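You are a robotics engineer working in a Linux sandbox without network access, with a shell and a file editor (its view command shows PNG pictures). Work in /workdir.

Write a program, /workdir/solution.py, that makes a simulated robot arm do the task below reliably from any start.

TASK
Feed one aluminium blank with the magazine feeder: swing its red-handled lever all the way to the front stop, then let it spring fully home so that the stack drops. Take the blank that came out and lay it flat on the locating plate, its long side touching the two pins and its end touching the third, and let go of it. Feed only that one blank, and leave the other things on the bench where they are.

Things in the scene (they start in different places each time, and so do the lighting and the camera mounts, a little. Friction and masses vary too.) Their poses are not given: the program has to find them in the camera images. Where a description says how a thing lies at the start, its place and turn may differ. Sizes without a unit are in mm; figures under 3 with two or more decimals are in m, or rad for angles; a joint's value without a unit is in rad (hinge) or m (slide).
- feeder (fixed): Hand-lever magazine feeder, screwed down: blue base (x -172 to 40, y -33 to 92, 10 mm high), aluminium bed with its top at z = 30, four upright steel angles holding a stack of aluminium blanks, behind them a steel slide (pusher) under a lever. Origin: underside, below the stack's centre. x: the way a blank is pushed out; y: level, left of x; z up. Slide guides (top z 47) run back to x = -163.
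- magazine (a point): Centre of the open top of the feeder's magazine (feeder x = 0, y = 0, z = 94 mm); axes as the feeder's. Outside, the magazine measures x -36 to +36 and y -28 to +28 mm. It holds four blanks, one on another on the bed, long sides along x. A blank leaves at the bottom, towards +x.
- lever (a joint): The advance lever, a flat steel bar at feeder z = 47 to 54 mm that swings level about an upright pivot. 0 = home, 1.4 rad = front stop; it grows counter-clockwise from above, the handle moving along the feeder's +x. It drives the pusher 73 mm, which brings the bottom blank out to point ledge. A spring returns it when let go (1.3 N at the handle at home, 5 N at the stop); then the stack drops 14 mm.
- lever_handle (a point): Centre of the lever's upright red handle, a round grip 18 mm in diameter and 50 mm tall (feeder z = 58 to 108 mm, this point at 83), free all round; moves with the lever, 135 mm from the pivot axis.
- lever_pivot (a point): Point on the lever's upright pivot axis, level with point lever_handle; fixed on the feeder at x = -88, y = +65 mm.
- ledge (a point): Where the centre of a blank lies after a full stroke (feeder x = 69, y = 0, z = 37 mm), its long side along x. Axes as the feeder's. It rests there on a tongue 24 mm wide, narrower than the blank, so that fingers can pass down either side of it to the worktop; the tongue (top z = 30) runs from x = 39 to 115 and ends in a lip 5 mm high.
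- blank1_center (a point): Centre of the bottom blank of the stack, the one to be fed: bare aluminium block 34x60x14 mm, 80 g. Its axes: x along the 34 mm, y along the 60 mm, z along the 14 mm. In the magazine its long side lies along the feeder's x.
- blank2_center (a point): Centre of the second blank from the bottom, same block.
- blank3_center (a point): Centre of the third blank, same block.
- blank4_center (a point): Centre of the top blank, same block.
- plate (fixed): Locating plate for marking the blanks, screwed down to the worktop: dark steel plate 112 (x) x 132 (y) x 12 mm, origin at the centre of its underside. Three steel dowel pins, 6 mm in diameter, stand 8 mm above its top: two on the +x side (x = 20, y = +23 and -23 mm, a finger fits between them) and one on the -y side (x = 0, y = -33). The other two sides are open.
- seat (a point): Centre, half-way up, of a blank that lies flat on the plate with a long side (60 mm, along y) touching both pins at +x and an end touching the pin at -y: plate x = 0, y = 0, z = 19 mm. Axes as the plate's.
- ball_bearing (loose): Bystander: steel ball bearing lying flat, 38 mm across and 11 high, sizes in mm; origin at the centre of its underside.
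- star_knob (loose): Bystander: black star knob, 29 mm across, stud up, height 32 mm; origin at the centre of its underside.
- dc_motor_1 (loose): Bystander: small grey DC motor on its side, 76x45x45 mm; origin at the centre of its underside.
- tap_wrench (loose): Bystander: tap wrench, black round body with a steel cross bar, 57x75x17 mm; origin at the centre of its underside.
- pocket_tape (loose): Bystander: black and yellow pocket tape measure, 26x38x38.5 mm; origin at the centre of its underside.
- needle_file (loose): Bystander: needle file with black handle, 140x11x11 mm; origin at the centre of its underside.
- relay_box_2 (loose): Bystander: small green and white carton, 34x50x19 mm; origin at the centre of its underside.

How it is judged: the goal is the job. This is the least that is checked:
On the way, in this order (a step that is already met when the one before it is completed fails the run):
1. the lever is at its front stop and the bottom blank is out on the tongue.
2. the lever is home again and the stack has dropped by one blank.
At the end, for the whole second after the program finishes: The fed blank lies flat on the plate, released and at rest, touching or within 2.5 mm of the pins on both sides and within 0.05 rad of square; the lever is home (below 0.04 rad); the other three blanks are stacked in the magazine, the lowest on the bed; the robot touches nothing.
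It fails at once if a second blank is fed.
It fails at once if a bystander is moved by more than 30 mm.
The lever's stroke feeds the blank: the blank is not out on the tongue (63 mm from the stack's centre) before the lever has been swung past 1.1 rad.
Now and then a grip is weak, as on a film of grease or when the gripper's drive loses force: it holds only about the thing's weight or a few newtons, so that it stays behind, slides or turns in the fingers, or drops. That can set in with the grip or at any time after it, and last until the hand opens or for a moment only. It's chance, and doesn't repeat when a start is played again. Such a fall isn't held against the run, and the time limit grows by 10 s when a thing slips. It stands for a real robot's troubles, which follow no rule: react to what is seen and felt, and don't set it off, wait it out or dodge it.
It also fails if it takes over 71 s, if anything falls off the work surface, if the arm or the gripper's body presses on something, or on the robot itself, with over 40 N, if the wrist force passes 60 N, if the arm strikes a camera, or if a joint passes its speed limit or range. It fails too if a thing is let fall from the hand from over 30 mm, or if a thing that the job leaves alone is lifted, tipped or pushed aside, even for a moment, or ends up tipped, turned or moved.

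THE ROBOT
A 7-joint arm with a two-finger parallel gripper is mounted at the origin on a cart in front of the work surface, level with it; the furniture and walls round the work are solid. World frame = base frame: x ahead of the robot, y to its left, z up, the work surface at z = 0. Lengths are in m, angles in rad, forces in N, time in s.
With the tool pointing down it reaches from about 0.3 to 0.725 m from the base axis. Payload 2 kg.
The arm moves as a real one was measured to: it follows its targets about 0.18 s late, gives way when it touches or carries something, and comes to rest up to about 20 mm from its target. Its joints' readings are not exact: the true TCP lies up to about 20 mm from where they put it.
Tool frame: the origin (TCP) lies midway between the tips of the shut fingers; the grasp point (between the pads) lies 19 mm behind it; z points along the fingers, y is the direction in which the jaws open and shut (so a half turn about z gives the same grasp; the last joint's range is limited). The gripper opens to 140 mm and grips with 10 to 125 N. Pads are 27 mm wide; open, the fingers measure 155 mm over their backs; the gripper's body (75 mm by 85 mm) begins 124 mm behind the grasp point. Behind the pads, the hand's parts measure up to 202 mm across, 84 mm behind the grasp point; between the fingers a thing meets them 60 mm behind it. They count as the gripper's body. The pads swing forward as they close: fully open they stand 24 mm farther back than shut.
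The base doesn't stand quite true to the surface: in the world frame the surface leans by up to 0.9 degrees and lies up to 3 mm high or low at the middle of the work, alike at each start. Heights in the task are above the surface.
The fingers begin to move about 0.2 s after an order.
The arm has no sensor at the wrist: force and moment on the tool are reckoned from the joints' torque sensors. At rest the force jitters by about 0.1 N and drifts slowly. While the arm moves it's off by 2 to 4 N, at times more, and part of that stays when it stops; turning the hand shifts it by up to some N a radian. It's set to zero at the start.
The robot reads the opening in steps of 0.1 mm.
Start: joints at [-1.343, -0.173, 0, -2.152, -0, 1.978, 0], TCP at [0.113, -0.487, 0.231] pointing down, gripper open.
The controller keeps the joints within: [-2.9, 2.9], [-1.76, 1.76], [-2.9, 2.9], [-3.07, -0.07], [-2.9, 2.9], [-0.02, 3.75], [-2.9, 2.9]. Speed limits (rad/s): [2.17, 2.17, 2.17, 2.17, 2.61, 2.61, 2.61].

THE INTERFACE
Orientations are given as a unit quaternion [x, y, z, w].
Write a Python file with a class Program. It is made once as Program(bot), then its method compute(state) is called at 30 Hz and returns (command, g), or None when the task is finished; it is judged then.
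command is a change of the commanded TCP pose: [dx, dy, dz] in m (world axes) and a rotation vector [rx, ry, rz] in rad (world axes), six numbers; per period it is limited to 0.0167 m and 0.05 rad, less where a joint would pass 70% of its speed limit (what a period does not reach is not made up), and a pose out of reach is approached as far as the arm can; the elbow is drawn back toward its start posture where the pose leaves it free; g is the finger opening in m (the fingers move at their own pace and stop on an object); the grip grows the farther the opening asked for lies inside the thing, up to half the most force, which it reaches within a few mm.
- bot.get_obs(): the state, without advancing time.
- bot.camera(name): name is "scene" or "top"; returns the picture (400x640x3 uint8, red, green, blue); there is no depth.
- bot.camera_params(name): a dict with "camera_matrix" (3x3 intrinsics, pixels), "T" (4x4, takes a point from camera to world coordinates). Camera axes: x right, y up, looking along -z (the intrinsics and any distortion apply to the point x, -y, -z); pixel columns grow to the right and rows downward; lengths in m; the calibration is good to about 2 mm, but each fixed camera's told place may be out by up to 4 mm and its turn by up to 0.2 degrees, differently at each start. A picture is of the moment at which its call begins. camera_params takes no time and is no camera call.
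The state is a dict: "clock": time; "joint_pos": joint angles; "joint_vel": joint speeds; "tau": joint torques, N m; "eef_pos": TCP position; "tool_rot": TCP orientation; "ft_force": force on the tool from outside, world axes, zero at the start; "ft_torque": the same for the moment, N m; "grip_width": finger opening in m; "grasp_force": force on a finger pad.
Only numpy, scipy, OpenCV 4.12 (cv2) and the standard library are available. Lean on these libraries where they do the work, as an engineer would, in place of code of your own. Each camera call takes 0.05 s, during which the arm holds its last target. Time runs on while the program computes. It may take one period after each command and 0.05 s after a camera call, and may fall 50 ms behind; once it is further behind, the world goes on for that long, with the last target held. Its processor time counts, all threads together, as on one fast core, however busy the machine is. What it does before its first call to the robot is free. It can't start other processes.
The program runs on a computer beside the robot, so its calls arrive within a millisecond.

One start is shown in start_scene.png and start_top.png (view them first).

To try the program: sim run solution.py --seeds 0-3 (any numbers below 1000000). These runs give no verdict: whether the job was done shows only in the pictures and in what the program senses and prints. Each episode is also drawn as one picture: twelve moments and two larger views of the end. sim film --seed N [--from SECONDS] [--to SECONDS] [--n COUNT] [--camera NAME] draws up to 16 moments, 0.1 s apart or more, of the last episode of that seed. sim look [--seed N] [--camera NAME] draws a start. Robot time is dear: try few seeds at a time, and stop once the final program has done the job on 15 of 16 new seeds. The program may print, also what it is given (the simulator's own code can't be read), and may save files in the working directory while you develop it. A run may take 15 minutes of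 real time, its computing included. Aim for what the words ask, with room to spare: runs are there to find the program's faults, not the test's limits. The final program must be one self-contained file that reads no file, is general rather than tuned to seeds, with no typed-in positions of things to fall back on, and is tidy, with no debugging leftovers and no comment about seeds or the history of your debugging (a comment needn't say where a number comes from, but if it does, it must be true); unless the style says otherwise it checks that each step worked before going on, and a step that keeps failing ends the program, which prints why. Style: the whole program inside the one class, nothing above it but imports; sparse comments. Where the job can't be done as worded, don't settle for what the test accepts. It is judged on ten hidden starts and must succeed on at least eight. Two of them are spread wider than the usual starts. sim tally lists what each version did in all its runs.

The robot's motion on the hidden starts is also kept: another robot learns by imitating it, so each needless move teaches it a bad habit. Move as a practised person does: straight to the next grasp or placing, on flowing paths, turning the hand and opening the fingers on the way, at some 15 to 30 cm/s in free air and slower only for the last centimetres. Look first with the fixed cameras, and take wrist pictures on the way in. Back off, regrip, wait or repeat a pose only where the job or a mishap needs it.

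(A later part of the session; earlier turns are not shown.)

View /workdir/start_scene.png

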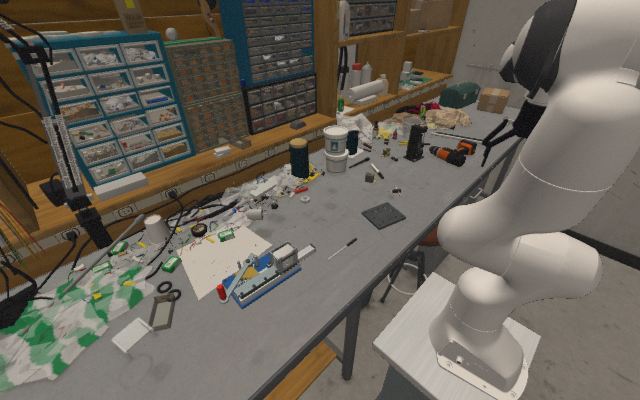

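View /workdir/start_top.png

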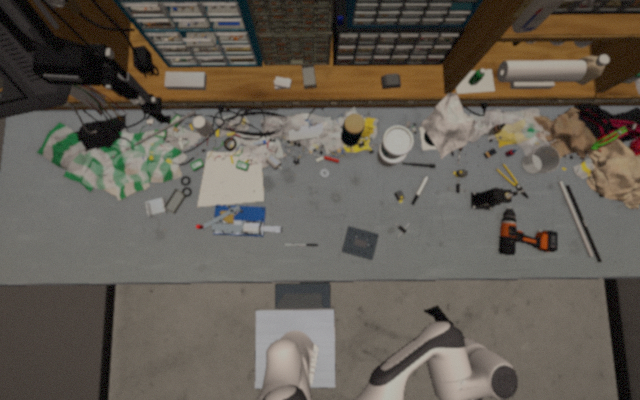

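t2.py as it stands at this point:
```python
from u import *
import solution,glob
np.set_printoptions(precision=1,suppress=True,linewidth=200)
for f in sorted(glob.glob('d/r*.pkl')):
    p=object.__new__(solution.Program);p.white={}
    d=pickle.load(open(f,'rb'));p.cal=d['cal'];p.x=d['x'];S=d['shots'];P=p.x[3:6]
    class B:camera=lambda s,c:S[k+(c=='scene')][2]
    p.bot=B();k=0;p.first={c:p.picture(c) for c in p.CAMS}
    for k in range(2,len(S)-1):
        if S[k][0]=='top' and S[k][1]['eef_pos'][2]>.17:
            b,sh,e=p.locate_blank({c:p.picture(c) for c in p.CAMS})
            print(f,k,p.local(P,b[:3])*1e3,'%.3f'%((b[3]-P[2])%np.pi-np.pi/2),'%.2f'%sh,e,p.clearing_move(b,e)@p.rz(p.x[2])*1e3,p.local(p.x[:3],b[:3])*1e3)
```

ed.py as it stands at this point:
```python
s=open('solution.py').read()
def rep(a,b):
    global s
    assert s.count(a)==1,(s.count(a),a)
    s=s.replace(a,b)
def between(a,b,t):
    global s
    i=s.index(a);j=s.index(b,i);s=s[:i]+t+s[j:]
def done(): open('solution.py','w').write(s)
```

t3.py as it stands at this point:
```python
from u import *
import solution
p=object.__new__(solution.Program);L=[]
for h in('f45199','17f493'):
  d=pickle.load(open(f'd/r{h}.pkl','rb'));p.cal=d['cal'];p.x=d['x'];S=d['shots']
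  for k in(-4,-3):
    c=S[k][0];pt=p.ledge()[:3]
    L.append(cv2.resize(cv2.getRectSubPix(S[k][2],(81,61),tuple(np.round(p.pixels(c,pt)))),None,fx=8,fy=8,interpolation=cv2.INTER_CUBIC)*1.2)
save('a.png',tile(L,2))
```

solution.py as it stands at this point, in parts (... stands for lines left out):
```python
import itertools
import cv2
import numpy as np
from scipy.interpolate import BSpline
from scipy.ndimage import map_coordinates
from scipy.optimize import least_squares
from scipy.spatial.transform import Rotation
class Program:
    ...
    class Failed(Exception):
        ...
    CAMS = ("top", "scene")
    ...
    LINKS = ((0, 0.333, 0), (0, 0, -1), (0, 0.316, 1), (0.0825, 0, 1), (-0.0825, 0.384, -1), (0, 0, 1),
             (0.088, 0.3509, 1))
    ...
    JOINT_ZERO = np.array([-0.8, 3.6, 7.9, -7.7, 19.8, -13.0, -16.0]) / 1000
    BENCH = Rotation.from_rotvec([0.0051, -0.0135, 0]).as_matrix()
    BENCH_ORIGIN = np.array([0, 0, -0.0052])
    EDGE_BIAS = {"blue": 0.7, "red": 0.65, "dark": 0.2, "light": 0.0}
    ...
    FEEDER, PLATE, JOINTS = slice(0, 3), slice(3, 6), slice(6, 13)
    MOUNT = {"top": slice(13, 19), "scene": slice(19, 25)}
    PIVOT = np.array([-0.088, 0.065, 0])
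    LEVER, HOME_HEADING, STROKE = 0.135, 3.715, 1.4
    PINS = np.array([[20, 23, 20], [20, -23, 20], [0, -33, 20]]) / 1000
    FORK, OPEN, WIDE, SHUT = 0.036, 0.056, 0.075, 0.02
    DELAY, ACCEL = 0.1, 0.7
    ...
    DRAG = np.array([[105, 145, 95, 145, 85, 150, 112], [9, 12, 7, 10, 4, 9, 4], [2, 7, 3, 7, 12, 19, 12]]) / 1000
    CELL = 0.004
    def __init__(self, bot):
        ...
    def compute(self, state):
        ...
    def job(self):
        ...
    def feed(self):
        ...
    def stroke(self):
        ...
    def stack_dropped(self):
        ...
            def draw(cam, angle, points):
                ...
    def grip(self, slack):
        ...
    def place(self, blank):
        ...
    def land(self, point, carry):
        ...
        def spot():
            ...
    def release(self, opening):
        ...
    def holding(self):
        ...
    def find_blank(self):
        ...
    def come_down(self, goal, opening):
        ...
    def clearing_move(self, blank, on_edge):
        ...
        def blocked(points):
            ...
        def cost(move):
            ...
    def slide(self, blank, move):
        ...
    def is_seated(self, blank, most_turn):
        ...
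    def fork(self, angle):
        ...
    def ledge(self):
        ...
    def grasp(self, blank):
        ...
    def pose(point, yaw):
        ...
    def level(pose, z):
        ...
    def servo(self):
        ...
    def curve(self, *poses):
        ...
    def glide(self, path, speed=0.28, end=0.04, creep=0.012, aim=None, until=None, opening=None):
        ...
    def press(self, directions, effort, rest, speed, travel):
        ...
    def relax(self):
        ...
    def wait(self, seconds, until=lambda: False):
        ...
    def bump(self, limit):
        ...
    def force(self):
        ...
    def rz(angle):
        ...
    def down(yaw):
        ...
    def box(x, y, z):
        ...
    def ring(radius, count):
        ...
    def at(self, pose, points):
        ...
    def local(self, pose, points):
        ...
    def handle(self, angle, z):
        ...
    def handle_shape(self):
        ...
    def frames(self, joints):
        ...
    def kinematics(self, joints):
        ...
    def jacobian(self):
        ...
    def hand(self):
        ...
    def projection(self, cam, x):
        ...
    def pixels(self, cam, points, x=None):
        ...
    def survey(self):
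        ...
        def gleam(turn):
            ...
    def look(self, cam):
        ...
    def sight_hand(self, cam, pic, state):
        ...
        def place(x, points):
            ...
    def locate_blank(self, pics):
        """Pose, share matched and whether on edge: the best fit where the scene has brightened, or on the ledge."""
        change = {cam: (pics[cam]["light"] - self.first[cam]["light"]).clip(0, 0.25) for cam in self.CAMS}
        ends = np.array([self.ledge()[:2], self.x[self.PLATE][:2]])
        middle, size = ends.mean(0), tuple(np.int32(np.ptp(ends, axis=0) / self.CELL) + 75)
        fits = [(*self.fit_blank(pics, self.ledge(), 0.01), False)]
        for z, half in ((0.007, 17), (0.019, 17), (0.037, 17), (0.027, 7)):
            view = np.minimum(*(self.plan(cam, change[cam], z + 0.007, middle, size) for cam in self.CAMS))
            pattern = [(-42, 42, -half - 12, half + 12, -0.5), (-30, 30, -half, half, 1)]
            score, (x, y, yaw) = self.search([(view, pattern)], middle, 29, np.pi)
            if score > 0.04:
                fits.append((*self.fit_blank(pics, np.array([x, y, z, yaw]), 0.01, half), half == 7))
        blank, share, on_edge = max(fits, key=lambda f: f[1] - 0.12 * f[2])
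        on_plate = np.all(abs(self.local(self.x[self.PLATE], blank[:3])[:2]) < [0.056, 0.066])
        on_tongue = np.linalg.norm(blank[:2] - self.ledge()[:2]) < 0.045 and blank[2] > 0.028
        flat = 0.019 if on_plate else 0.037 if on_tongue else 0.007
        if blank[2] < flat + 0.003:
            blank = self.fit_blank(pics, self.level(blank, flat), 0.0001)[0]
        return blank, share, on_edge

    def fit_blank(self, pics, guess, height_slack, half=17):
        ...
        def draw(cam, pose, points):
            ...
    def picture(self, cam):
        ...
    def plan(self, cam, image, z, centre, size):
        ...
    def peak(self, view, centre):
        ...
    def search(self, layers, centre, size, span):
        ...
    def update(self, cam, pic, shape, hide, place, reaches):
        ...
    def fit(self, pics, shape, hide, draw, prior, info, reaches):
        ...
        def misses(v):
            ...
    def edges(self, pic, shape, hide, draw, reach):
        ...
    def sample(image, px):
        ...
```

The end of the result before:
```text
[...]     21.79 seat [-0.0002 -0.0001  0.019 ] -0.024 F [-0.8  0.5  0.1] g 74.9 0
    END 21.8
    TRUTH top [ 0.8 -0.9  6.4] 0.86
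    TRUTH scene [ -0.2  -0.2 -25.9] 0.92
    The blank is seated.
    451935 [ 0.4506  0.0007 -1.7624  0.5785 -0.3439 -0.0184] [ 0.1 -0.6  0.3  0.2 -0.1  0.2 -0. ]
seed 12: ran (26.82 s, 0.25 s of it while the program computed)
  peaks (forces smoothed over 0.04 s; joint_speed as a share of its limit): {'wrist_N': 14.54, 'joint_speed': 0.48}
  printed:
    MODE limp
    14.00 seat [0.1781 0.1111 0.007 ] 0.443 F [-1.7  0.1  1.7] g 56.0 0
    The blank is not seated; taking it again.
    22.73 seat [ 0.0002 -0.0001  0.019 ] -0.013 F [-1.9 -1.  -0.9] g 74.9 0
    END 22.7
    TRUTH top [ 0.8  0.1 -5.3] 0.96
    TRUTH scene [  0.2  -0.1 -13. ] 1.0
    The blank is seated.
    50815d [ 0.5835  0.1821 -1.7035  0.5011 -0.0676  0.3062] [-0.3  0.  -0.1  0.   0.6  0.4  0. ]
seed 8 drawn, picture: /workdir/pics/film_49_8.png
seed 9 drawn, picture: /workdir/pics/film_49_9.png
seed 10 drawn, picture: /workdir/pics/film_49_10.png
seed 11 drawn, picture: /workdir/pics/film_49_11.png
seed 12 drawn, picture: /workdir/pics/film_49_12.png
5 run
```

```bash
cd /workdir; cat > inj2.py <<'E'

Dev=Program
class Program(Dev):
    n=0
    def place(s,b):
        s.n+=1
        if s.n>1:return (yield from Dev.place(s,b))
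        k=int(hashlib.md5(np.array(s.cal['top']['T']).tobytes()).hexdigest()[:6],16)
        y={0x17f493:.017,0x172bd1:.035,0x451935:-.022}[k];print('Y',y)
        up=s.level(s.ref,.04)
        yield from s.glide(s.curve(up,up+np.r_[s.rz(s.x[2])[:,1]*y,0]));yield from s.wait(.6)
        s.opening=.07;yield from s.wait(.8)
        return False
    def clearing_move(s,b,e):
        m=Dev.clearing_move(s,b,e);s.note('blank',s.local(s.x[:3],b[:3]),e,m@s.rz(s.x[2]));return m
E
cat solution.py dev_tail.py inj2.py > devi.py; sim run devi.py --seeds 9-11
```

```text
seed 9: ran (35.35 s, 0.25 s of it while the program computed)
  peaks (forces smoothed over 0.04 s; joint_speed as a share of its limit): {'wrist_N': 17.77, 'joint_speed': 0.48}
  printed:
    Y 0.017
    14.50 blank [0.0735 0.0511 0.007 ] False [-0.006   0.0294  0.    ] F [ 0.9 -2.7 -1.8] g 70.0 0
    The blank is on edge or too near something; drawing it clear.
    22.27 blank [0.0693 0.0881 0.007 ] False [0. 0. 0.] F [-1.4 -0.3 -1.5] g 0.0 0
    The blank is not seated; taking it again.
    END 31.4
    TRUTH top [-0.2  0.8 -3.4] 0.96
    TRUTH scene [ 0.2  0.8 16. ] 1.0
    The blank is seated.
    17f493 [ 0.5965  0.1317 -1.7722  0.4495 -0.0773  0.0063] [ 0.2 -0.3  0.   0.2  0.1  0.   0. ]
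seed 10: ran (25.85 s, 0.27 s of it while the program computed)
  peaks (forces smoothed over 0.04 s; joint_speed as a share of its limit): {'wrist_N': 12.8, 'joint_speed': 0.48}
  printed:
    Y 0.035
    14.68 blank [0.0769 0.0379 0.007 ] False [-0.0044  0.0297  0.    ] F [-1.2  1.6 -0.6] g 70.0 0
    The blank is on edge or too near something; drawing it clear.
    FAIL the blank was lost and cannot be seen
    END 22.6
    TRUTH top [0. 0. 0.] 0.0
    TRUTH scene [0. 0. 0.] 0.0
    The blank is seated.
    172bd1 [ 0.6052  0.0767 -1.7177  0.5823 -0.2798  0.3712] [ 0.3  0.2  0.3 -0.1  0.1 -0.   0. ]
seed 11: ran (25.72 s, 0.26 s of it while the program computed)
  peaks (forces smoothed over 0.04 s; joint_speed as a share of its limit): {'wrist_N': 14.14, 'joint_speed': 0.5}
  printed:
    Y -0.022
    13.64 blank [ 0.0786 -0.0619  0.007 ] False [0. 0. 0.] F [-1.  -0.9  0.3] g 70.0 0
    The blank is not seated; taking it again.
    END 21.9
    TRUTH top [ 0.8 -0.9  3.1] 0.93
    TRUTH scene [-0.1  0.3 -9.4] 0.92
    The blank is seated.
    451935 [ 0.4506  0.0005 -1.7623  0.5786 -0.3444 -0.0182] [ 0.  -0.5  0.1  0.1 -0.1  0.2 -0. ]
seed 9 drawn, picture: /workdir/pics/film_52_9.png
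seed 10 drawn, picture: /workdir/pics/film_52_10.png
seed 11 drawn, picture: /workdir/pics/film_52_11.png
3 run
```

```bash
cd /workdir; sed -i "s/in('f45199','17f493')/in('172bd1',)/; s/in(-4,-3)/in(-6,-5,-4,-3)/" t3.py; python3 t3.py; python3 t2.py | grep 172bd1
```

View /workdir/a.png

```text
d/r172bd1.pkl 5 [145.5 238.3   7. ] -0.510 0.86 False [-4.4 29.7  0. ] [76.9 37.9  7. ]
d/r172bd1.pkl 7 [172.2 211.    7. ] -0.510 0.43 False [0. 0. 0.] [87.4 74.7  7. ]
d/r172bd1.pkl 9 [172.4 211.    7. ] -0.503 0.43 False [0. 0. 0.] [87.3 74.8  7. ]
```

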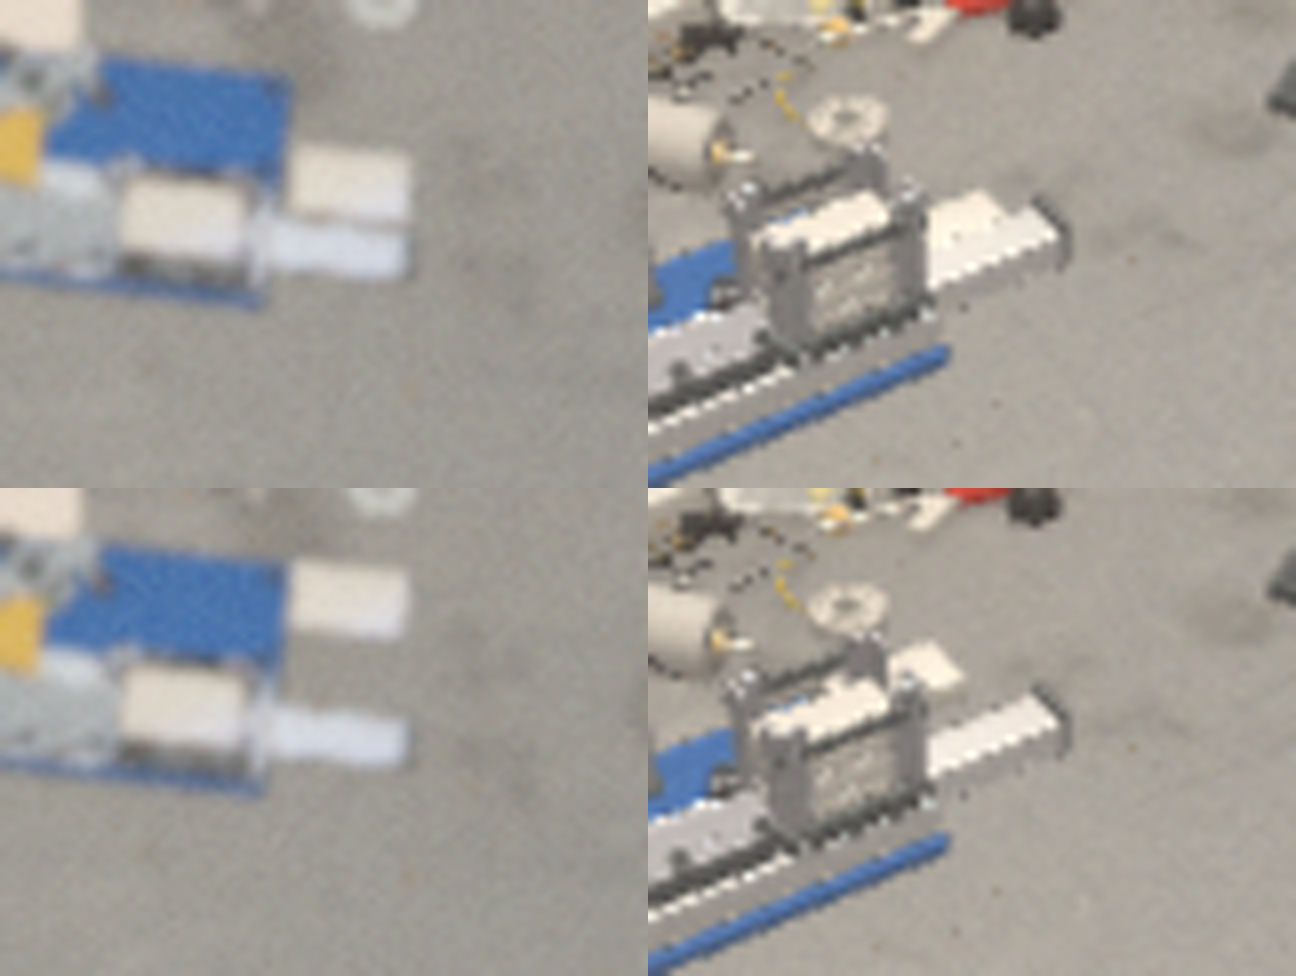

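```bash
cd /workdir; python3 - <<'E'
from ed import *
rep('''            view = np.minimum(*(self.plan(cam, change[cam], z + 0.007, middle, size) for cam in self.CAMS))
''','''            above, aside = (self.plan(cam, change[cam], z + 0.007, middle, size) for cam in self.CAMS)
            view = np.minimum(above, cv2.dilate(aside, np.ones((13, 13))) + 0.1)
''')
done()
E
python3 t2.py; sed -i 's/0x17f493:.017/0x17f493:.024/' inj2.py; cat solution.py dev_tail.py inj2.py > devi.py; sim run devi.py --seeds 9-10; awk 'length>120' solution.py; cat solution.py
```

```text
d/r12d5af.pkl 8 [ 0.5 -0.5 19. ] -0.004 0.98 False [0. 0. 0.] [369.7  -8.1  19. ]
d/r172bd1.pkl 5 [145.4 238.3   7. ] -0.509 0.86 False [-4.4 29.7  0. ] [77.  37.8  7. ]
d/r172bd1.pkl 7 [180.8 225.9   7. ] -0.524 0.90 False [0. 0. 0.] [70.2 74.7  7. ]
d/r172bd1.pkl 9 [180.8 225.7   7. ] -0.522 0.93 False [0. 0. 0.] [70.3 74.8  7. ]
d/r17f493.pkl 5 [183.2 125.5   7. ] -0.169 0.91 False [-6.  29.4  0. ] [73.5 51.1  7. ]
d/r17f493.pkl 7 [220.3 122.    7. ] -0.173 0.86 False [0. 0. 0.] [69.4 88.2  7. ]
d/r17f493.pkl 12 [ 0.1  0.8 19. ] 0.015 1.00 False [0. 0. 0.] [ 233.4 -102.3   19. ]
d/r451935.pkl 5 [-208.8  275.7    7. ] -0.203 1.00 False [0. 0. 0.] [ 78.6 -61.9   7. ]
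d/r451935.pkl 10 [ 0.4 -0.1 19. ] -0.002 0.95 False [0. 0. 0.] [314.2 191.7  19. ]
d/r4e52ee.pkl 8 [ 0.5  0.3 19. ] -0.003 0.97 False [0. 0. 0.] [356.   18.5  19. ]
d/r4e52ee.pkl 10 [ 0.5  0.3 19. ] -0.004 0.97 False [0. 0. 0.] [356.   18.5  19. ]
d/r50815d.pkl 5 [178.2 111.1   7. ] 0.441 1.00 False [0. 0. 0.] [82.1 65.4  7. ]
d/r50815d.pkl 10 [ 0.2 -0.  19. ] -0.012 0.98 False [0. 0. 0.] [258.3 -48.4  19. ]
d/r699124.pkl 8 [ 0.7 -0.6 19. ] 0.019 1.00 False [0. 0. 0.] [380.8  72.9  19. ]
d/r79cb72.pkl 5 [112.2 487.   37. ] -0.513 0.80 False [0. 0. 0.] [68.   4.6 37. ]
d/r79cb72.pkl 10 [ 0.1 -0.1 19. ] 0.018 1.00 False [0. 0. 0.] [550.8 134.   19. ]
d/r88ba81.pkl 8 [ 59.5 326.9  37. ] 0.254 0.82 False [0. 0. 0.] [65.5  5.6 37. ]
d/r88ba81.pkl 13 [ 0.1 -0.6 19. ] -0.013 0.98 False [0. 0. 0.] [ 368.2 -132.6   19. ]
d/r8ccf31.pkl 8 [ 0.4  0.2 19. ] 0.008 1.00 False [0. 0. 0.] [ 255.  -148.5   19. ]
d/rc6cd97.pkl 8 [-0.  -0.9 19. ] -0.002 1.00 False [0. 0. 0.] [327.2 -13.1  19. ]
d/rc82246.pkl 8 [ 0.2 -0.6 19. ] 0.023 0.97 False [0. 0. 0.] [289.7 131.7  19. ]
d/rf45199.pkl 5 [-130.7  399.7    7. ] 0.613 0.98 False [0. 0. 0.] [84.9 67.8  7. ]
d/rf45199.pkl 10 [ 0.6 -0.4 19. ] -0.003 1.00 False [0. 0. 0.] [505.7  81.8  19. ]
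seed 9: stopped at 49.81 s: the force at the wrist passed 60 N (49.81 s, 0.26 s of it while the program computed)
  peaks (forces smoothed over 0.04 s; joint_speed as a share of its limit): {'wrist_N': 60.85, 'joint_speed': 0.63}
  printed:
    Y 0.024
    14.61 blank [0.0713 0.0371 0.0273] True [-0.0007  0.035   0.    ] F [-0.1 -1.6 -1.7] g 70.0 0
    The blank is on edge or too near something; drawing it clear.
    22.68 blank [0.0694 0.0819 0.0258] True [-0.0008  0.035   0.    ] F [ 0.3 -1.5 -1.1] g 0.0 0
    The blank is on edge or too near something; drawing it clear.
    30.61 blank [0.0661 0.1247 0.0264] True [-0.0002  0.035   0.    ] F [-0.3 -1.5 -1.5] g 0.0 0
    The blank is on edge or too near something; drawing it clear.
    39.58 blank [ 0.3456 -0.2174  0.0269] True [-0.0292  0.0193  0.    ] F [-1.  -0.4  0.1] g 0.0 0
    The blank is on edge or too near something; drawing it clear.
    46.31 blank [-0.0062  0.001   0.0292] False [0. 0. 0.] F [-0.2  1.8 -1.2] g 0.0 0
    The blank is not seated; taking it again.
    FAIL the blank could not be seated in five more tries
    END 49.2
seed 10: ran (35.64 s, 0.24 s of it while the program computed)
  peaks (forces smoothed over 0.04 s; joint_speed as a share of its limit): {'wrist_N': 12.8, 'joint_speed': 0.48}
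  printed:
    Y 0.035
    14.69 blank [0.0717 0.0344 0.007 ] False [-0.0044  0.0297  0.    ] F [-1.3  1.7 -0.5] g 70.0 0
    The blank is on edge or too near something; drawing it clear.
    22.76 blank [0.0687 0.07   0.007 ] False [0. 0. 0.] F [-1.1  0.4 -0.6] g 0.0 0
    The blank is not seated; taking it again.
    END 31.7
    TRUTH top [  0.7  -0.5 -10.4] 1.0
    TRUTH scene [ -0.1   0.8 -15.6] 1.0
    The blank is seated.
    172bd1 [ 0.6061  0.076  -1.7168  0.5836 -0.2806  0.3723] [-0.4 -0.  -0.2  0.1  0.4  0.2  0. ]
seed 9 drawn, picture: /workdir/pics/film_54_9.png
seed 10 drawn, picture: /workdir/pics/film_54_10.png
2 run
import itertools

import cv2
import numpy as np
from scipy.interpolate import BSpline
from scipy.ndimage import map_coordinates
from scipy.optimize import least_squares
from scipy.spatial.transform import Rotation


class Program:
    """Feeds one blank with the lever, then seats it against the pins of the locating plate."""

    class Failed(Exception):
        pass

    CAMS = ("top", "scene")
    # Modified DH rows: a, d, sin(alpha).
    LINKS = ((0, 0.333, 0), (0, 0, -1), (0, 0.316, 1), (0.0825, 0, 1), (-0.0825, 0.384, -1), (0, 0, 1),
             (0.088, 0.3509, 1))
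    # Calibration of the cell, fitted to pictures and touches.
    JOINT_ZERO = np.array([-0.8, 3.6, 7.9, -7.7, 19.8, -13.0, -16.0]) / 1000
    BENCH = Rotation.from_rotvec([0.0051, -0.0135, 0]).as_matrix()
    BENCH_ORIGIN = np.array([0, 0, -0.0052])
    EDGE_BIAS = {"blue": 0.7, "red": 0.65, "dark": 0.2, "light": 0.0}
    # Parts of the estimated state; a thing's pose is (x, y, yaw) on the bench.
    FEEDER, PLATE, JOINTS = slice(0, 3), slice(3, 6), slice(6, 13)
    MOUNT = {"top": slice(13, 19), "scene": slice(19, 25)}

    PIVOT = np.array([-0.088, 0.065, 0])
    LEVER, HOME_HEADING, STROKE = 0.135, 3.715, 1.4
    PINS = np.array([[20, 23, 20], [20, -23, 20], [0, -33, 20]]) / 1000
    FORK, OPEN, WIDE, SHUT = 0.036, 0.056, 0.075, 0.02
    DELAY, ACCEL = 0.1, 0.7
    # How far each joint trails its target: per unit of speed, per unit of acceleration, and by friction.
    DRAG = np.array([[105, 145, 95, 145, 85, 150, 112], [9, 12, 7, 10, 4, 9, 4], [2, 7, 3, 7, 12, 19, 12]]) / 1000
    CELL = 0.004

    def __init__(self, bot):
        cv2.setNumThreads(1)
        self.bot = bot
        self.cal = {cam: bot.camera_params(cam) for cam in self.CAMS}
        self.white, self.first = {}, {}
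        self.x = np.zeros(25)
        self.x[self.JOINTS] = self.JOINT_ZERO
        self.info = np.diag(1 / np.array([0.05, 0.05, 0.5] * 2 + [0.001] * 7 + ([0.002] * 3 + [0.0016] * 3) * 2))
        self.state = bot.get_obs()
        pos, rot = self.hand()
        self.ref = np.r_[pos, np.arctan2(rot[1, 0], rot[0, 0])]
        self.sent_pos, self.sent_rot = pos, Rotation.from_matrix(rot)
        self.eased, self.rate = self.ref.copy(), np.zeros(4)
        self.trail = []
        self.trim, self.lean = np.zeros(6), np.zeros(3)
        self.free = np.eye(3)
        self.opening = self.state["grip_width"]
        self.dt = 1 / 30
        self.steps = self.job()

    def compute(self, state):
        self.dt = np.clip(state["clock"] - self.state["clock"], 1 / 30, 0.085)
        self.state = state
        try:
            next(self.steps)
        except StopIteration:
            print("The blank is seated.")
            return None
        except self.Failed as why:
            print("Stopped:", why)
            return None
        return self.servo(), self.opening

    # The job

    def job(self):
        self.survey()
        yield from self.feed()
        if (yield from self.grip(0.006)) and (yield from self.place(self.ledge())):
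            return
        for _ in range(5):
            blank, on_edge = yield from self.find_blank()
            if not on_edge and self.is_seated(blank, 0.04):
                return
            move = self.clearing_move(blank, on_edge)
            if move.any():
                print("The blank is on edge or too near something; drawing it clear.")
                yield from self.slide(blank, move)
                continue
            print("The blank is not seated; taking it again.")
            yield from self.come_down(self.grasp(blank), self.OPEN)
            if (yield from self.grip(0.002)) and (yield from self.place(blank)):
                return
        raise self.Failed("the blank could not be seated in five more tries")

    def feed(self):
        """Work the lever until the stack has dropped, ending with the fingers either side of the fed blank."""
        for _ in range(3):
            at_stop = yield from self.stroke()
            grasp = self.grasp(self.ledge())
            lift = [self.level(self.ref, 0.113), self.level(self.ref, 0.143)]
            if not at_stop:
                print("The lever's front stop was not felt.")
                yield from self.glide(self.curve(self.level(self.ref, 0.2)), creep=0)
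                yield from self.wait(0.7)
                if not (yield from self.stack_dropped()):
                    continue
                lift = []
            path = self.curve(*lift, self.level(grasp, 0.135), self.level(grasp, 0.085), grasp)
            yield from self.glide(path, opening=self.OPEN, until=lambda: self.force()[2] > 20)
            if not (yield from self.stack_dropped()):
                raise self.Failed("the stack did not drop after a full stroke")
            return
        raise self.Failed("the lever could not be swung to its stop in three tries")

    def stroke(self):
        """Straddle the handle and push it round to the stop; lifting the hand then lets it spring home."""
        self.opening = self.FORK
        goal = self.fork(0)
        bow = self.level((self.ref + goal) / 2, self.ref[2])
        bow[:2] *= max(1, 0.45 / np.hypot(*bow[:2]))
        path = self.curve(bow, self.level(goal, 0.2), self.level(goal, 0.11), goal)
        if not (yield from self.glide(path, aim=lambda: self.fork(0), until=self.bump(18))):
            return False
        rest = self.force()
        behind = (self.FORK / 2 - 0.009) / self.LEVER
        arc = [self.fork(a) for a in np.linspace(0.1, self.STROKE + behind + 0.015, 14)]
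        yield from self.glide(self.curve(*arc), speed=0.2, end=0.06, creep=0.004, until=self.bump(30))
        feeder = self.x[self.FEEDER]
        along = self.rz(feeder[2] + self.HOME_HEADING + self.STROKE)[:, 1]
        for effort in (11, 22):
            yield from self.press([along], effort, rest, speed=0.06, travel=0.03)
            x, y, _ = self.local(feeder, self.hand()[0]) - self.PIVOT
            short = self.STROKE - (np.arctan2(y, x) % (2 * np.pi) - self.HOME_HEADING - behind)
            if short < 0.02:
                break
        self.relax()
        return abs(short) < 0.06

    def stack_dropped(self):
        """Wait for the lever to be home; then, has the top blank's bright face left its place?"""
        for _ in range(6):
            pic = self.look("scene")
            feeder = self.x[self.FEEDER]

            def draw(cam, angle, points):
                return self.pixels(cam, self.at(feeder, (points - self.PIVOT) @ self.rz(angle[0]).T + self.PIVOT))

            angle, _, share = self.fit({"scene": pic}, [(self.handle_shape(), "red", 0.12)], {}, draw,
                                       np.zeros(1), np.eye(1), (3, 2))
            if share > 0.35 and angle[0] < 0.04:
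                face = self.pixels("scene", self.at(feeder, self.box(range(-26, 27, 4), range(-14, 15, 4), (86,))))
                before, after = (self.sample(p["light"], face) for p in (self.first["scene"], pic))
                return np.mean(after < 0.8 * before) > 0.12
            yield from self.wait(0.4)
        raise self.Failed("the lever did not spring home")

    def grip(self, slack):
        yield from self.wait(0.8, lambda: np.linalg.norm(self.hand()[0] - self.ref[:3]) < slack)
        for again in (True, False):
            self.opening = self.SHUT
            yield from self.wait(1, lambda: self.state["grasp_force"] > 30 or self.state["grip_width"] < 0.025)
            if not (again and self.holding() and self.state["grasp_force"] < 30):
                break
            print("The grip is weak; gripping again.")
            self.opening = self.OPEN
            yield from self.wait(1, lambda: self.state["grip_width"] > 0.05)
        return self.holding() and self.state["grip_width"] < 0.036

    def place(self, blank):
        """Land the blank short of the pins, slide it against them and let go. True if it is seen seated."""
        height = 0.019 + self.hand()[0][2] - blank[2]
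        flat = yield from self.land([-0.007, 0.004, height], 0.063)
        if not self.holding():
            return False
        felt = False
        if flat:
            ex, ey, _ = self.rz(self.x[self.PLATE][2]).T
            felt = yield from self.press([ex, -ey], 6, self.force(), speed=0.035, travel=0.014)
        else:
            print("The blank has shifted in the fingers; setting it down clear of the pins.")
            yield from self.land([-0.024, 0.014, height], self.hand()[0][2] + 0.02)
        yield from self.release(self.WIDE)
        yield from self.glide(self.curve(self.level(self.ref, 0.1)), creep=0)
        yield from self.wait(0.2)
        plate = self.x[self.PLATE]
        seat = np.r_[plate[:2], 0.019, plate[2] + np.pi / 2]
        blank, share = self.fit_blank({"scene": self.picture("scene")}, seat, 0.0001)
        return felt and share > 0.6 and self.is_seated(blank, 0.05)

    def land(self, point, carry):
        """Carry the blank to a point of the plate and lower it to touch. True if it touches at the height due."""
        def spot():
            plate = self.x[self.PLATE]
            return self.pose(self.at(plate, point) + [0, 0, 0.001], plate[2] + np.pi / 2)

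        self.relax()
        goal, bump = spot(), self.bump(18)
        clear = (self.ref[2] + carry) / 2
        path = self.curve(self.level(self.ref, clear), self.level(self.ref, carry), self.level(goal, carry),
                          self.level(goal, goal[2] + 0.012), goal)
        yield from self.glide(path, aim=spot, until=lambda: bump() or not self.holding())
        if not self.holding():
            return False
        rest = self.force()
        for effort in (3, 8):
            yield from self.press([[0, 0, -1]], effort, rest, speed=0.02, travel=0.03)
            if self.hand()[0][2] < point[2] + 0.003:
                return True
        return False

    def release(self, opening):
        self.relax()
        yield from self.wait(0.12)
        self.opening = opening
        yield from self.wait(1, lambda: self.state["grip_width"] > 0.04)

    def holding(self):
        return self.state["grip_width"] > 0.026

    def find_blank(self):
        """Take the arm out of both cameras' way and find the blank."""
        self.relax()
        if self.opening == self.SHUT:
            yield from self.release(self.OPEN)
        near = self.ref[:2]
        aside = self.rz(np.arctan2(near[1], near[0]) - 0.5) @ [0.36, 0, 0.2]
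        yield from self.glide(self.curve(self.level(self.ref, 0.11), self.level(self.ref, 0.18),
                                         np.r_[aside, self.ref[3]]), creep=0)
        yield from self.wait(0.2)
        blank, share, on_edge = self.locate_blank({cam: self.picture(cam) for cam in self.CAMS})
        if share >= 0.5:
            return blank, on_edge
        if np.linalg.norm(near - self.ledge()[:2]) < 0.04:
            return self.ledge(), False
        raise self.Failed("the blank was lost and cannot be seen")

    def come_down(self, goal, opening):
        self.opening = opening
        path = self.curve(self.level(goal, 0.17), self.level(goal, 0.1), goal)
        yield from self.glide(path, creep=0.025, until=self.bump(12))
< truncated lines 295-417 >
...t:
                self.opening = opening
            if left < 0.008 * len(cams):
                self.look(cams.pop(0))
                shift = aim() - planned
            v = min(v + self.ACCEL * self.dt, np.sqrt(max(np.interp(done, way, limit), 0.02 ** 2)))
            done += v * self.dt
            self.ref = np.array([np.interp(done, way, c) for c in path.T]) + shift
            yield
        return True

    def press(self, directions, effort, rest, speed, travel):
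        """Lean along each direction until the hand stands against that much force. False if nothing stops it."""
        directions, start = np.array(directions), self.hand()[0]
        self.free = self.free @ (np.eye(3) - directions.T @ directions)
        for _ in range(60):
            load = directions @ (rest - self.force())
            moving = directions @ self.jacobian()[:3] @ self.state["joint_vel"] > 0.008
            stopped = (load > effort) & ~moving | (load > effort + 8)
            going = ~stopped & (directions @ (self.hand()[0] - start) < travel)
            if not going.any():
                return stopped.all()
            self.lean += speed * self.dt * going @ directions
            yield
        return False

    def relax(self):
        """Stop leaning and hold the place where the hand is."""
        self.ref[:3] = self.eased[:3] = self.hand()[0]
        self.lean, self.free, self.trail = np.zeros(3), np.eye(3), []

    def wait(self, seconds, until=lambda: False):
        deadline = self.state["clock"] + seconds
        while self.state["clock"] < deadline and not until():
            yield

    def bump(self, limit):
        rest = self.force()
        return lambda: np.linalg.norm(self.force() - rest) > limit

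    def force(self):
        return self.state["ft_force"] @ self.BENCH

    # Geometry

    @staticmethod
    def rz(angle):
        c, s = np.cos(angle), np.sin(angle)
        return np.array([[c, -s, 0], [s, c, 0], [0, 0, 1]])

    @staticmethod
    def down(yaw):
        return Rotation.from_euler("xz", [np.pi, yaw])

    @staticmethod
    def box(x, y, z):
        return np.array(list(itertools.product(x, y, z))) / 1000

    @staticmethod
    def ring(radius, count):
        a = np.linspace(0, 2 * np.pi, count, endpoint=False)
        return radius * np.c_[np.cos(a), np.sin(a), np.zeros(count)]

    def at(self, pose, points):
        return np.asarray(points) @ self.rz(pose[2]).T + [pose[0], pose[1], 0]

    def local(self, pose, points):
        return (points - np.r_[pose[:2], 0]) @ self.rz(pose[2])

    def handle(self, angle, z):
        return self.PIVOT + self.rz(self.HOME_HEADING + angle) @ [self.LEVER, 0, z]

    def handle_shape(self):
        return np.vstack([self.ring(0.009, 12) + self.handle(0, z) for z in (0.058, 0.107)])

    def frames(self, joints):
        frames = [np.c_[self.BENCH.T, -self.BENCH_ORIGIN @ self.BENCH]]
        for (a, d, sa), c, s in zip(self.LINKS, np.cos(joints), np.sin(joints)):
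            ca = 1 - abs(sa)
            link = [[c, -s, 0, a], [s * ca, c * ca, -sa, -d * sa], [s * sa, c * sa, ca, d * ca], [0, 0, 0, 1]]
            frames.append(frames[-1] @ link)
        return frames[1:]

    def kinematics(self, joints):
        tool = self.frames(joints)[-1]
        return tool[:, 3], tool[:, :3]

    def jacobian(self):
        frames = np.array(self.frames(self.state["joint_pos"]))
        axes, origins = frames[:, :, 2], frames[:, :, 3]
        return np.c_[np.cross(axes, origins[-1] - origins), axes].T

    def hand(self):
        return self.kinematics(self.state["joint_pos"] + self.x[self.JOINTS])

    def projection(self, cam, x):
        told, error = np.asarray(self.cal[cam]["T"]), x[self.MOUNT[cam]]
        axes = told[:3, :3] @ cv2.Rodrigues(error[3:])[0] * [1, -1, -1]
        return self.cal[cam]["camera_matrix"] @ axes.T @ np.c_[self.BENCH, self.BENCH_ORIGIN - told[:3, 3] - error[:3]]

    def pixels(self, cam, points, x=None):
        matrix = self.projection(cam, self.x if x is None else x)
        q = points @ matrix[:, :3].T + matrix[:, 3]
        return q[..., :2] / q[..., 2:]

    # Vision

    def survey(self):
        """Find the feeder and the plate."""
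        self.first = {cam: self.picture(cam) for cam in self.CAMS}
        top = self.first["top"]
        middle, size = np.array([0.5, 0]), (131, 341)
        blue = np.minimum(top["blue"], 0.5)
        patch = self.peak(cv2.blur(self.plan("top", blue, 0.01, middle, size), (15, 15)), middle)[1]
        above, aside = (self.plan(cam, self.first[cam]["red"], 0.095, patch, (131, 131)) for cam in self.CAMS)
        red = np.minimum(above, cv2.dilate(aside, np.ones((7, 7)))).clip(0, 0.4)
        self.x[self.FEEDER] = self.search(
            [(self.plan("top", blue, 0.01, patch, (131, 131)),
              [(-184, 52, -45, 104, -0.5), (-172, 40, -33, 30, 0), (-172, 40, 30, 92, 1), (-150, -70, 25, 80, 0)]),
             (red, [(-214, -190, -20, 4, 24)])], patch, 115, 2 * np.pi)[1]
        self.x[self.PLATE] = self.search(
            [(self.plan("top", np.clip(1 - top["light"], 0, 0.2), 0.012, middle, size),
              [(-72, 72, -82, 82, -1.5), (-56, 56, -66, 66, 1), (-20, 20, -32, 32, 0)])], middle, 57, np.pi)[1]

        feeder = [(self.box((-172, 40), (-33, 92), (0, 10)), "blue", 0.15),
                  (self.box((39, 111), (-12, 12), (30,)), "light", 0.1), (self.handle_shape(), "red", 0.12)]
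        works = [self.box((-163, 39), (-28, 28), (10, 47)), self.box((-36, 36), (-28, 28), (10, 94)),
                 self.box((-140, -55), (50, 90), (10, 56))]
        plate = [(self.box((-56, 56), (-66, 66), (0, 12)), "dark", 0.05)]
        for name, part, shape, hide in (("feeder", self.FEEDER, feeder, works), ("plate", self.PLATE, plate, [])):
            seen = [self.update(cam, self.first[cam], shape, hide, lambda x, p: self.at(x[part], p), (4, 2.5, 2))
                    for cam in self.CAMS]
            if not any(seen):
                raise self.Failed(f"the {name} was not found")

        def gleam(turn):
            pins = self.at(self.x[self.PLATE] + [0, 0, turn], self.PINS)
            return sum(self.sample(cv2.GaussianBlur(pic["light"], (0, 0), 0.6), self.pixels(cam, pins)).sum()
                       for cam, pic in self.first.items())

        if gleam(np.pi) > gleam(0) + 0.15:
            self.x[self.PLATE] += [0, 0, np.pi]

    def look(self, cam):
        state = self.bot.get_obs()
        pic = self.picture(cam)
        self.sight_hand(cam, pic, state)
        return pic

    def sight_hand(self, cam, pic, state):
        """Tie a camera to the arm: by the wrist's dark cap from above, by the fingers from the side."""
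        def place(x, points):
            pos, rot = self.kinematics(state["joint_pos"] + x[self.JOINTS])
            return points @ rot.T + pos

        if cam == "top":
            shape, hide = [(self.ring(0.0328, 48) - [0, 0, 0.423], "dark", 0.1)], []
        else:
            w = state["grip_width"] * 500
            tip = np.sqrt(100 ** 2 - (w - 5) ** 2) - 100
            shape = [(self.box((-13.5, 13.5), (s * w, s * (w + 7.7)), (-65, tip)), "dark", 0.15) for s in (1, -1)]
            hide = [self.box((-20, 20), (s * (w - 5), s * (w + 20)), (-90, -55)) for s in (1, -1)]
            if self.opening == self.SHUT and self.holding():
                hide.append(self.box((-32, 30), (-17, 17), (-12, 3)))
        self.update(cam, pic, shape, hide, place, (4, 2))

    def locate_blank(self, pics):
        """Pose, share matched and whether on edge: the best fit where the scene has brightened, or on the ledge."""
        change = {cam: (pics[cam]["light"] - self.first[cam]["light"]).clip(0, 0.25) for cam in self.CAMS}
        ends = np.array([self.ledge()[:2], self.x[self.PLATE][:2]])
        middle, size = ends.mean(0), tuple(np.int32(np.ptp(ends, axis=0) / self.CELL) + 75)
        fits = [(*self.fit_blank(pics, self.ledge(), 0.01), False)]
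        for z, half in ((0.007, 17), (0.019, 17), (0.037, 17), (0.027, 7)):
            above, aside = (self.plan(cam, change[cam], z + 0.007, middle, size) for cam in self.CAMS)
            view = np.minimum(above, cv2.dilate(aside, np.ones((13, 13))) + 0.1)
            pattern = [(-42, 42, -half - 12, half + 12, -0.5), (-30, 30, -half, half, 1)]
            score, (x, y, yaw) = self.search([(view, pattern)], middle, 29, np.pi)
            if score > 0.04:
                fits.append((*self.fit_blank(pics, np.array([x, y, z, yaw]), 0.01, half), half == 7))
        blank, share, on_edge = max(fits, key=lambda f: f[1] - 0.12 * f[2])
        on_plate = np.all(abs(self.local(self.x[self.PLATE], blank[:3])[:2]) < [0.056, 0.066])
        on_tongue = np.linalg.norm(blank[:2] - self.ledge()[:2]) < 0.045 and blank[2] > 0.028
        flat = 0.019 if on_plate else 0.037 if on_tongue else 0.007
        if blank[2] < flat + 0.003:
            blank = self.fit_blank(pics, self.level(blank, flat), 0.0001)[0]
        return blank, share, on_edge

    def fit_blank(self, pics, guess, height_slack, half=17):
        """Fit the top face, 7 mm above the pose. Seen from the side, its near edges merge with the flanks."""
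        def draw(cam, pose, points):
            return self.pixels(cam, points @ self.rz(pose[3]).T + pose[:3])

        face = [(self.box((-30, 30), (-half, half), (7,)), "light", 0.12)]
        hide = {"scene": [self.box((-30, 30), (-half, half), (-29, -11))]}
        pose, _, share = self.fit(pics, face, hide, draw, guess, np.diag([20, 20, 1 / height_slack, 5]), (3, 2, 1.5))
        return pose, share

    def picture(self, cam):
        """Colour features of a new picture, scaled so that the bench is a neutral 1."""
        rgb = np.float32(self.bot.camera(cam))
        if cam not in self.white:
            self.white[cam] = np.median(self.plan(cam, rgb, 0, (0.5, 0), (71, 201)), (0, 1))
        r, g, b = (c / w for c, w in zip(cv2.split(rgb), self.white[cam]))
        grey = (r + g + b) / 3
        return {"light": grey, "dark": -grey, "blue": np.maximum(b - r, 0), "red": np.maximum(r - g - abs(g - b), 0)}

    def plan(self, cam, image, z, centre, size):
        """The image laid onto the level z, with rows along x and columns along y."""
        x, y = centre - self.CELL * (np.array(size) // 2)
        warp = self.projection(cam, self.x) @ [[0, self.CELL, x], [self.CELL, 0, y], [0, 0, z], [0, 0, 1]]
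        return cv2.warpPerspective(image, warp, size[::-1], flags=cv2.INTER_LINEAR | cv2.WARP_INVERSE_MAP)

    def peak(self, view, centre):
        _, value, _, cell = cv2.minMaxLoc(view)
        return value, centre + self.CELL * (cell[::-1] - np.array(view.shape) // 2)

    def search(self, layers, centre, size, span):
        """Score and pose of the best match of weighted rectangles (in mm) to plan views."""
        half, o = size // 2, size * 2
        pattern = np.zeros((size * 4, size * 4, len(layers)), np.float32)
        for k, (_, rectangles) in enumerate(layers):
            for x0, x1, y0, y1, weight in rectangles:
                pattern[o + x0:o + x1, o + y0:o + y1, k] = weight
        pattern = cv2.resize(pattern, (size, size), interpolation=cv2.INTER_AREA)
        pattern /= pattern[pattern > 0].sum()
        views = cv2.copyMakeBorder(np.dstack([view for view, _ in layers]), *[half] * 4, cv2.BORDER_CONSTANT)
        found = []
        for yaw in np.arange(-span / 2, span / 2, 0.1):
            turned = cv2.warpAffine(pattern, cv2.getRotationMatrix2D((half, half), np.degrees(yaw), 1), (size, size))
            score, place = self.peak(cv2.matchTemplate(views, turned, cv2.TM_CCORR), centre)
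            found.append((score, np.r_[place, yaw]))
        return max(found, key=lambda f: f[0])

    def update(self, cam, pic, shape, hide, place, reaches):
        """Kalman update of the state with one outline; an outline that matches badly is left out."""
        x, info, share = self.fit({cam: pic}, shape, {cam: hide}, lambda c, v, p: self.pixels(c, place(v, p), v),
                                  self.x, self.info, reaches)
        if share < 0.5 or np.linalg.norm(self.info @ (x - self.x)) > 6:
            return False
        self.x, self.info = x, info
        return True

    def fit(self, pics, shape, hide, draw, prior, info, reaches):
        """Fit x so that draw(cam, x, shape) lies on the pictures' edges: x, root information, share matched."""
        def misses(v):
            return np.concatenate([((draw(cam, v, e[:, :3]) - e[:, 5:7]) * e[:, 3:5]).sum(1)[e[:, 7] > 0]
                                   for cam, e in edges.items()])

        x = prior
        for reach in reaches:
            edges = {cam: self.edges(pic, shape, hide.get(cam, []), lambda p: draw(cam, x, p), reach)
                     for cam, pic in pics.items()}
            weight = 1.5 / np.hypot(1, misses(x) / (0.25 * reach if x is not prior else reach))
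            result = least_squares(lambda v: np.r_[weight * misses(v), info @ (v - prior)], x, method="lm",
                                   x_scale="jac", max_nfev=2)
            x = result.x
        share = np.sum(abs(misses(x)) < 0.8) / max(1, sum(map(len, edges.values())))
        return x, np.linalg.qr(result.jac, mode="r"), share

    def edges(self, pic, shape, hide, draw, reach):
        """One row for each visible outline point: model point, normal, the edge's pixel, whether it was found."""
        covers = [cv2.convexHull(np.float32(draw(h))) for h in hide]
        steps = np.arange(-reach, reach + 0.01, 0.25)
        rows = []
        for corners, feature, least in shape:
            px = draw(corners)
            hull = cv2.convexHull(np.float32(px), returnPoints=False).ravel()
            points, normals = [], []
            for i, j in zip(hull, np.roll(hull, -1)):
                du, dv = px[j] - px[i]
                length = np.hypot(du, dv)
                n = max(1, int(length / 1.5))
                points += [corners[i] + (corners[j] - corners[i]) * (k + 1) / (n + 1) for k in range(n)]
                normals += [[dv / length, -du / length]] * n
            points, normals = np.array(points), np.array(normals)
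            px = draw(points)
            visible = [all(cv2.pointPolygonTest(c, tuple(p), True) < -1.5 for c in covers) for p in px]
            inner, outer = (self.sample(pic[feature], px[:, None] + normals[:, None] * (steps[:, None] + s))
                            for s in (-0.75, 0.75))
            drop = inner - outer
            best, most = steps[drop.argmax(1)], drop.max(1)
            w = np.maximum(drop - 0.6 * most[:, None], 0) * (abs(steps - best[:, None]) < 1.3) + 1e-9
            seen = px + normals * (w @ steps / w.sum(1) + self.EDGE_BIAS[feature])[:, None]
            rows.append(np.c_[points, normals, seen, (most > least) & (abs(best) < reach)][visible])
        return np.vstack(rows)

    @staticmethod
    def sample(image, px):
        return map_coordinates(image, px.T[::-1], order=1, mode="nearest").T
```

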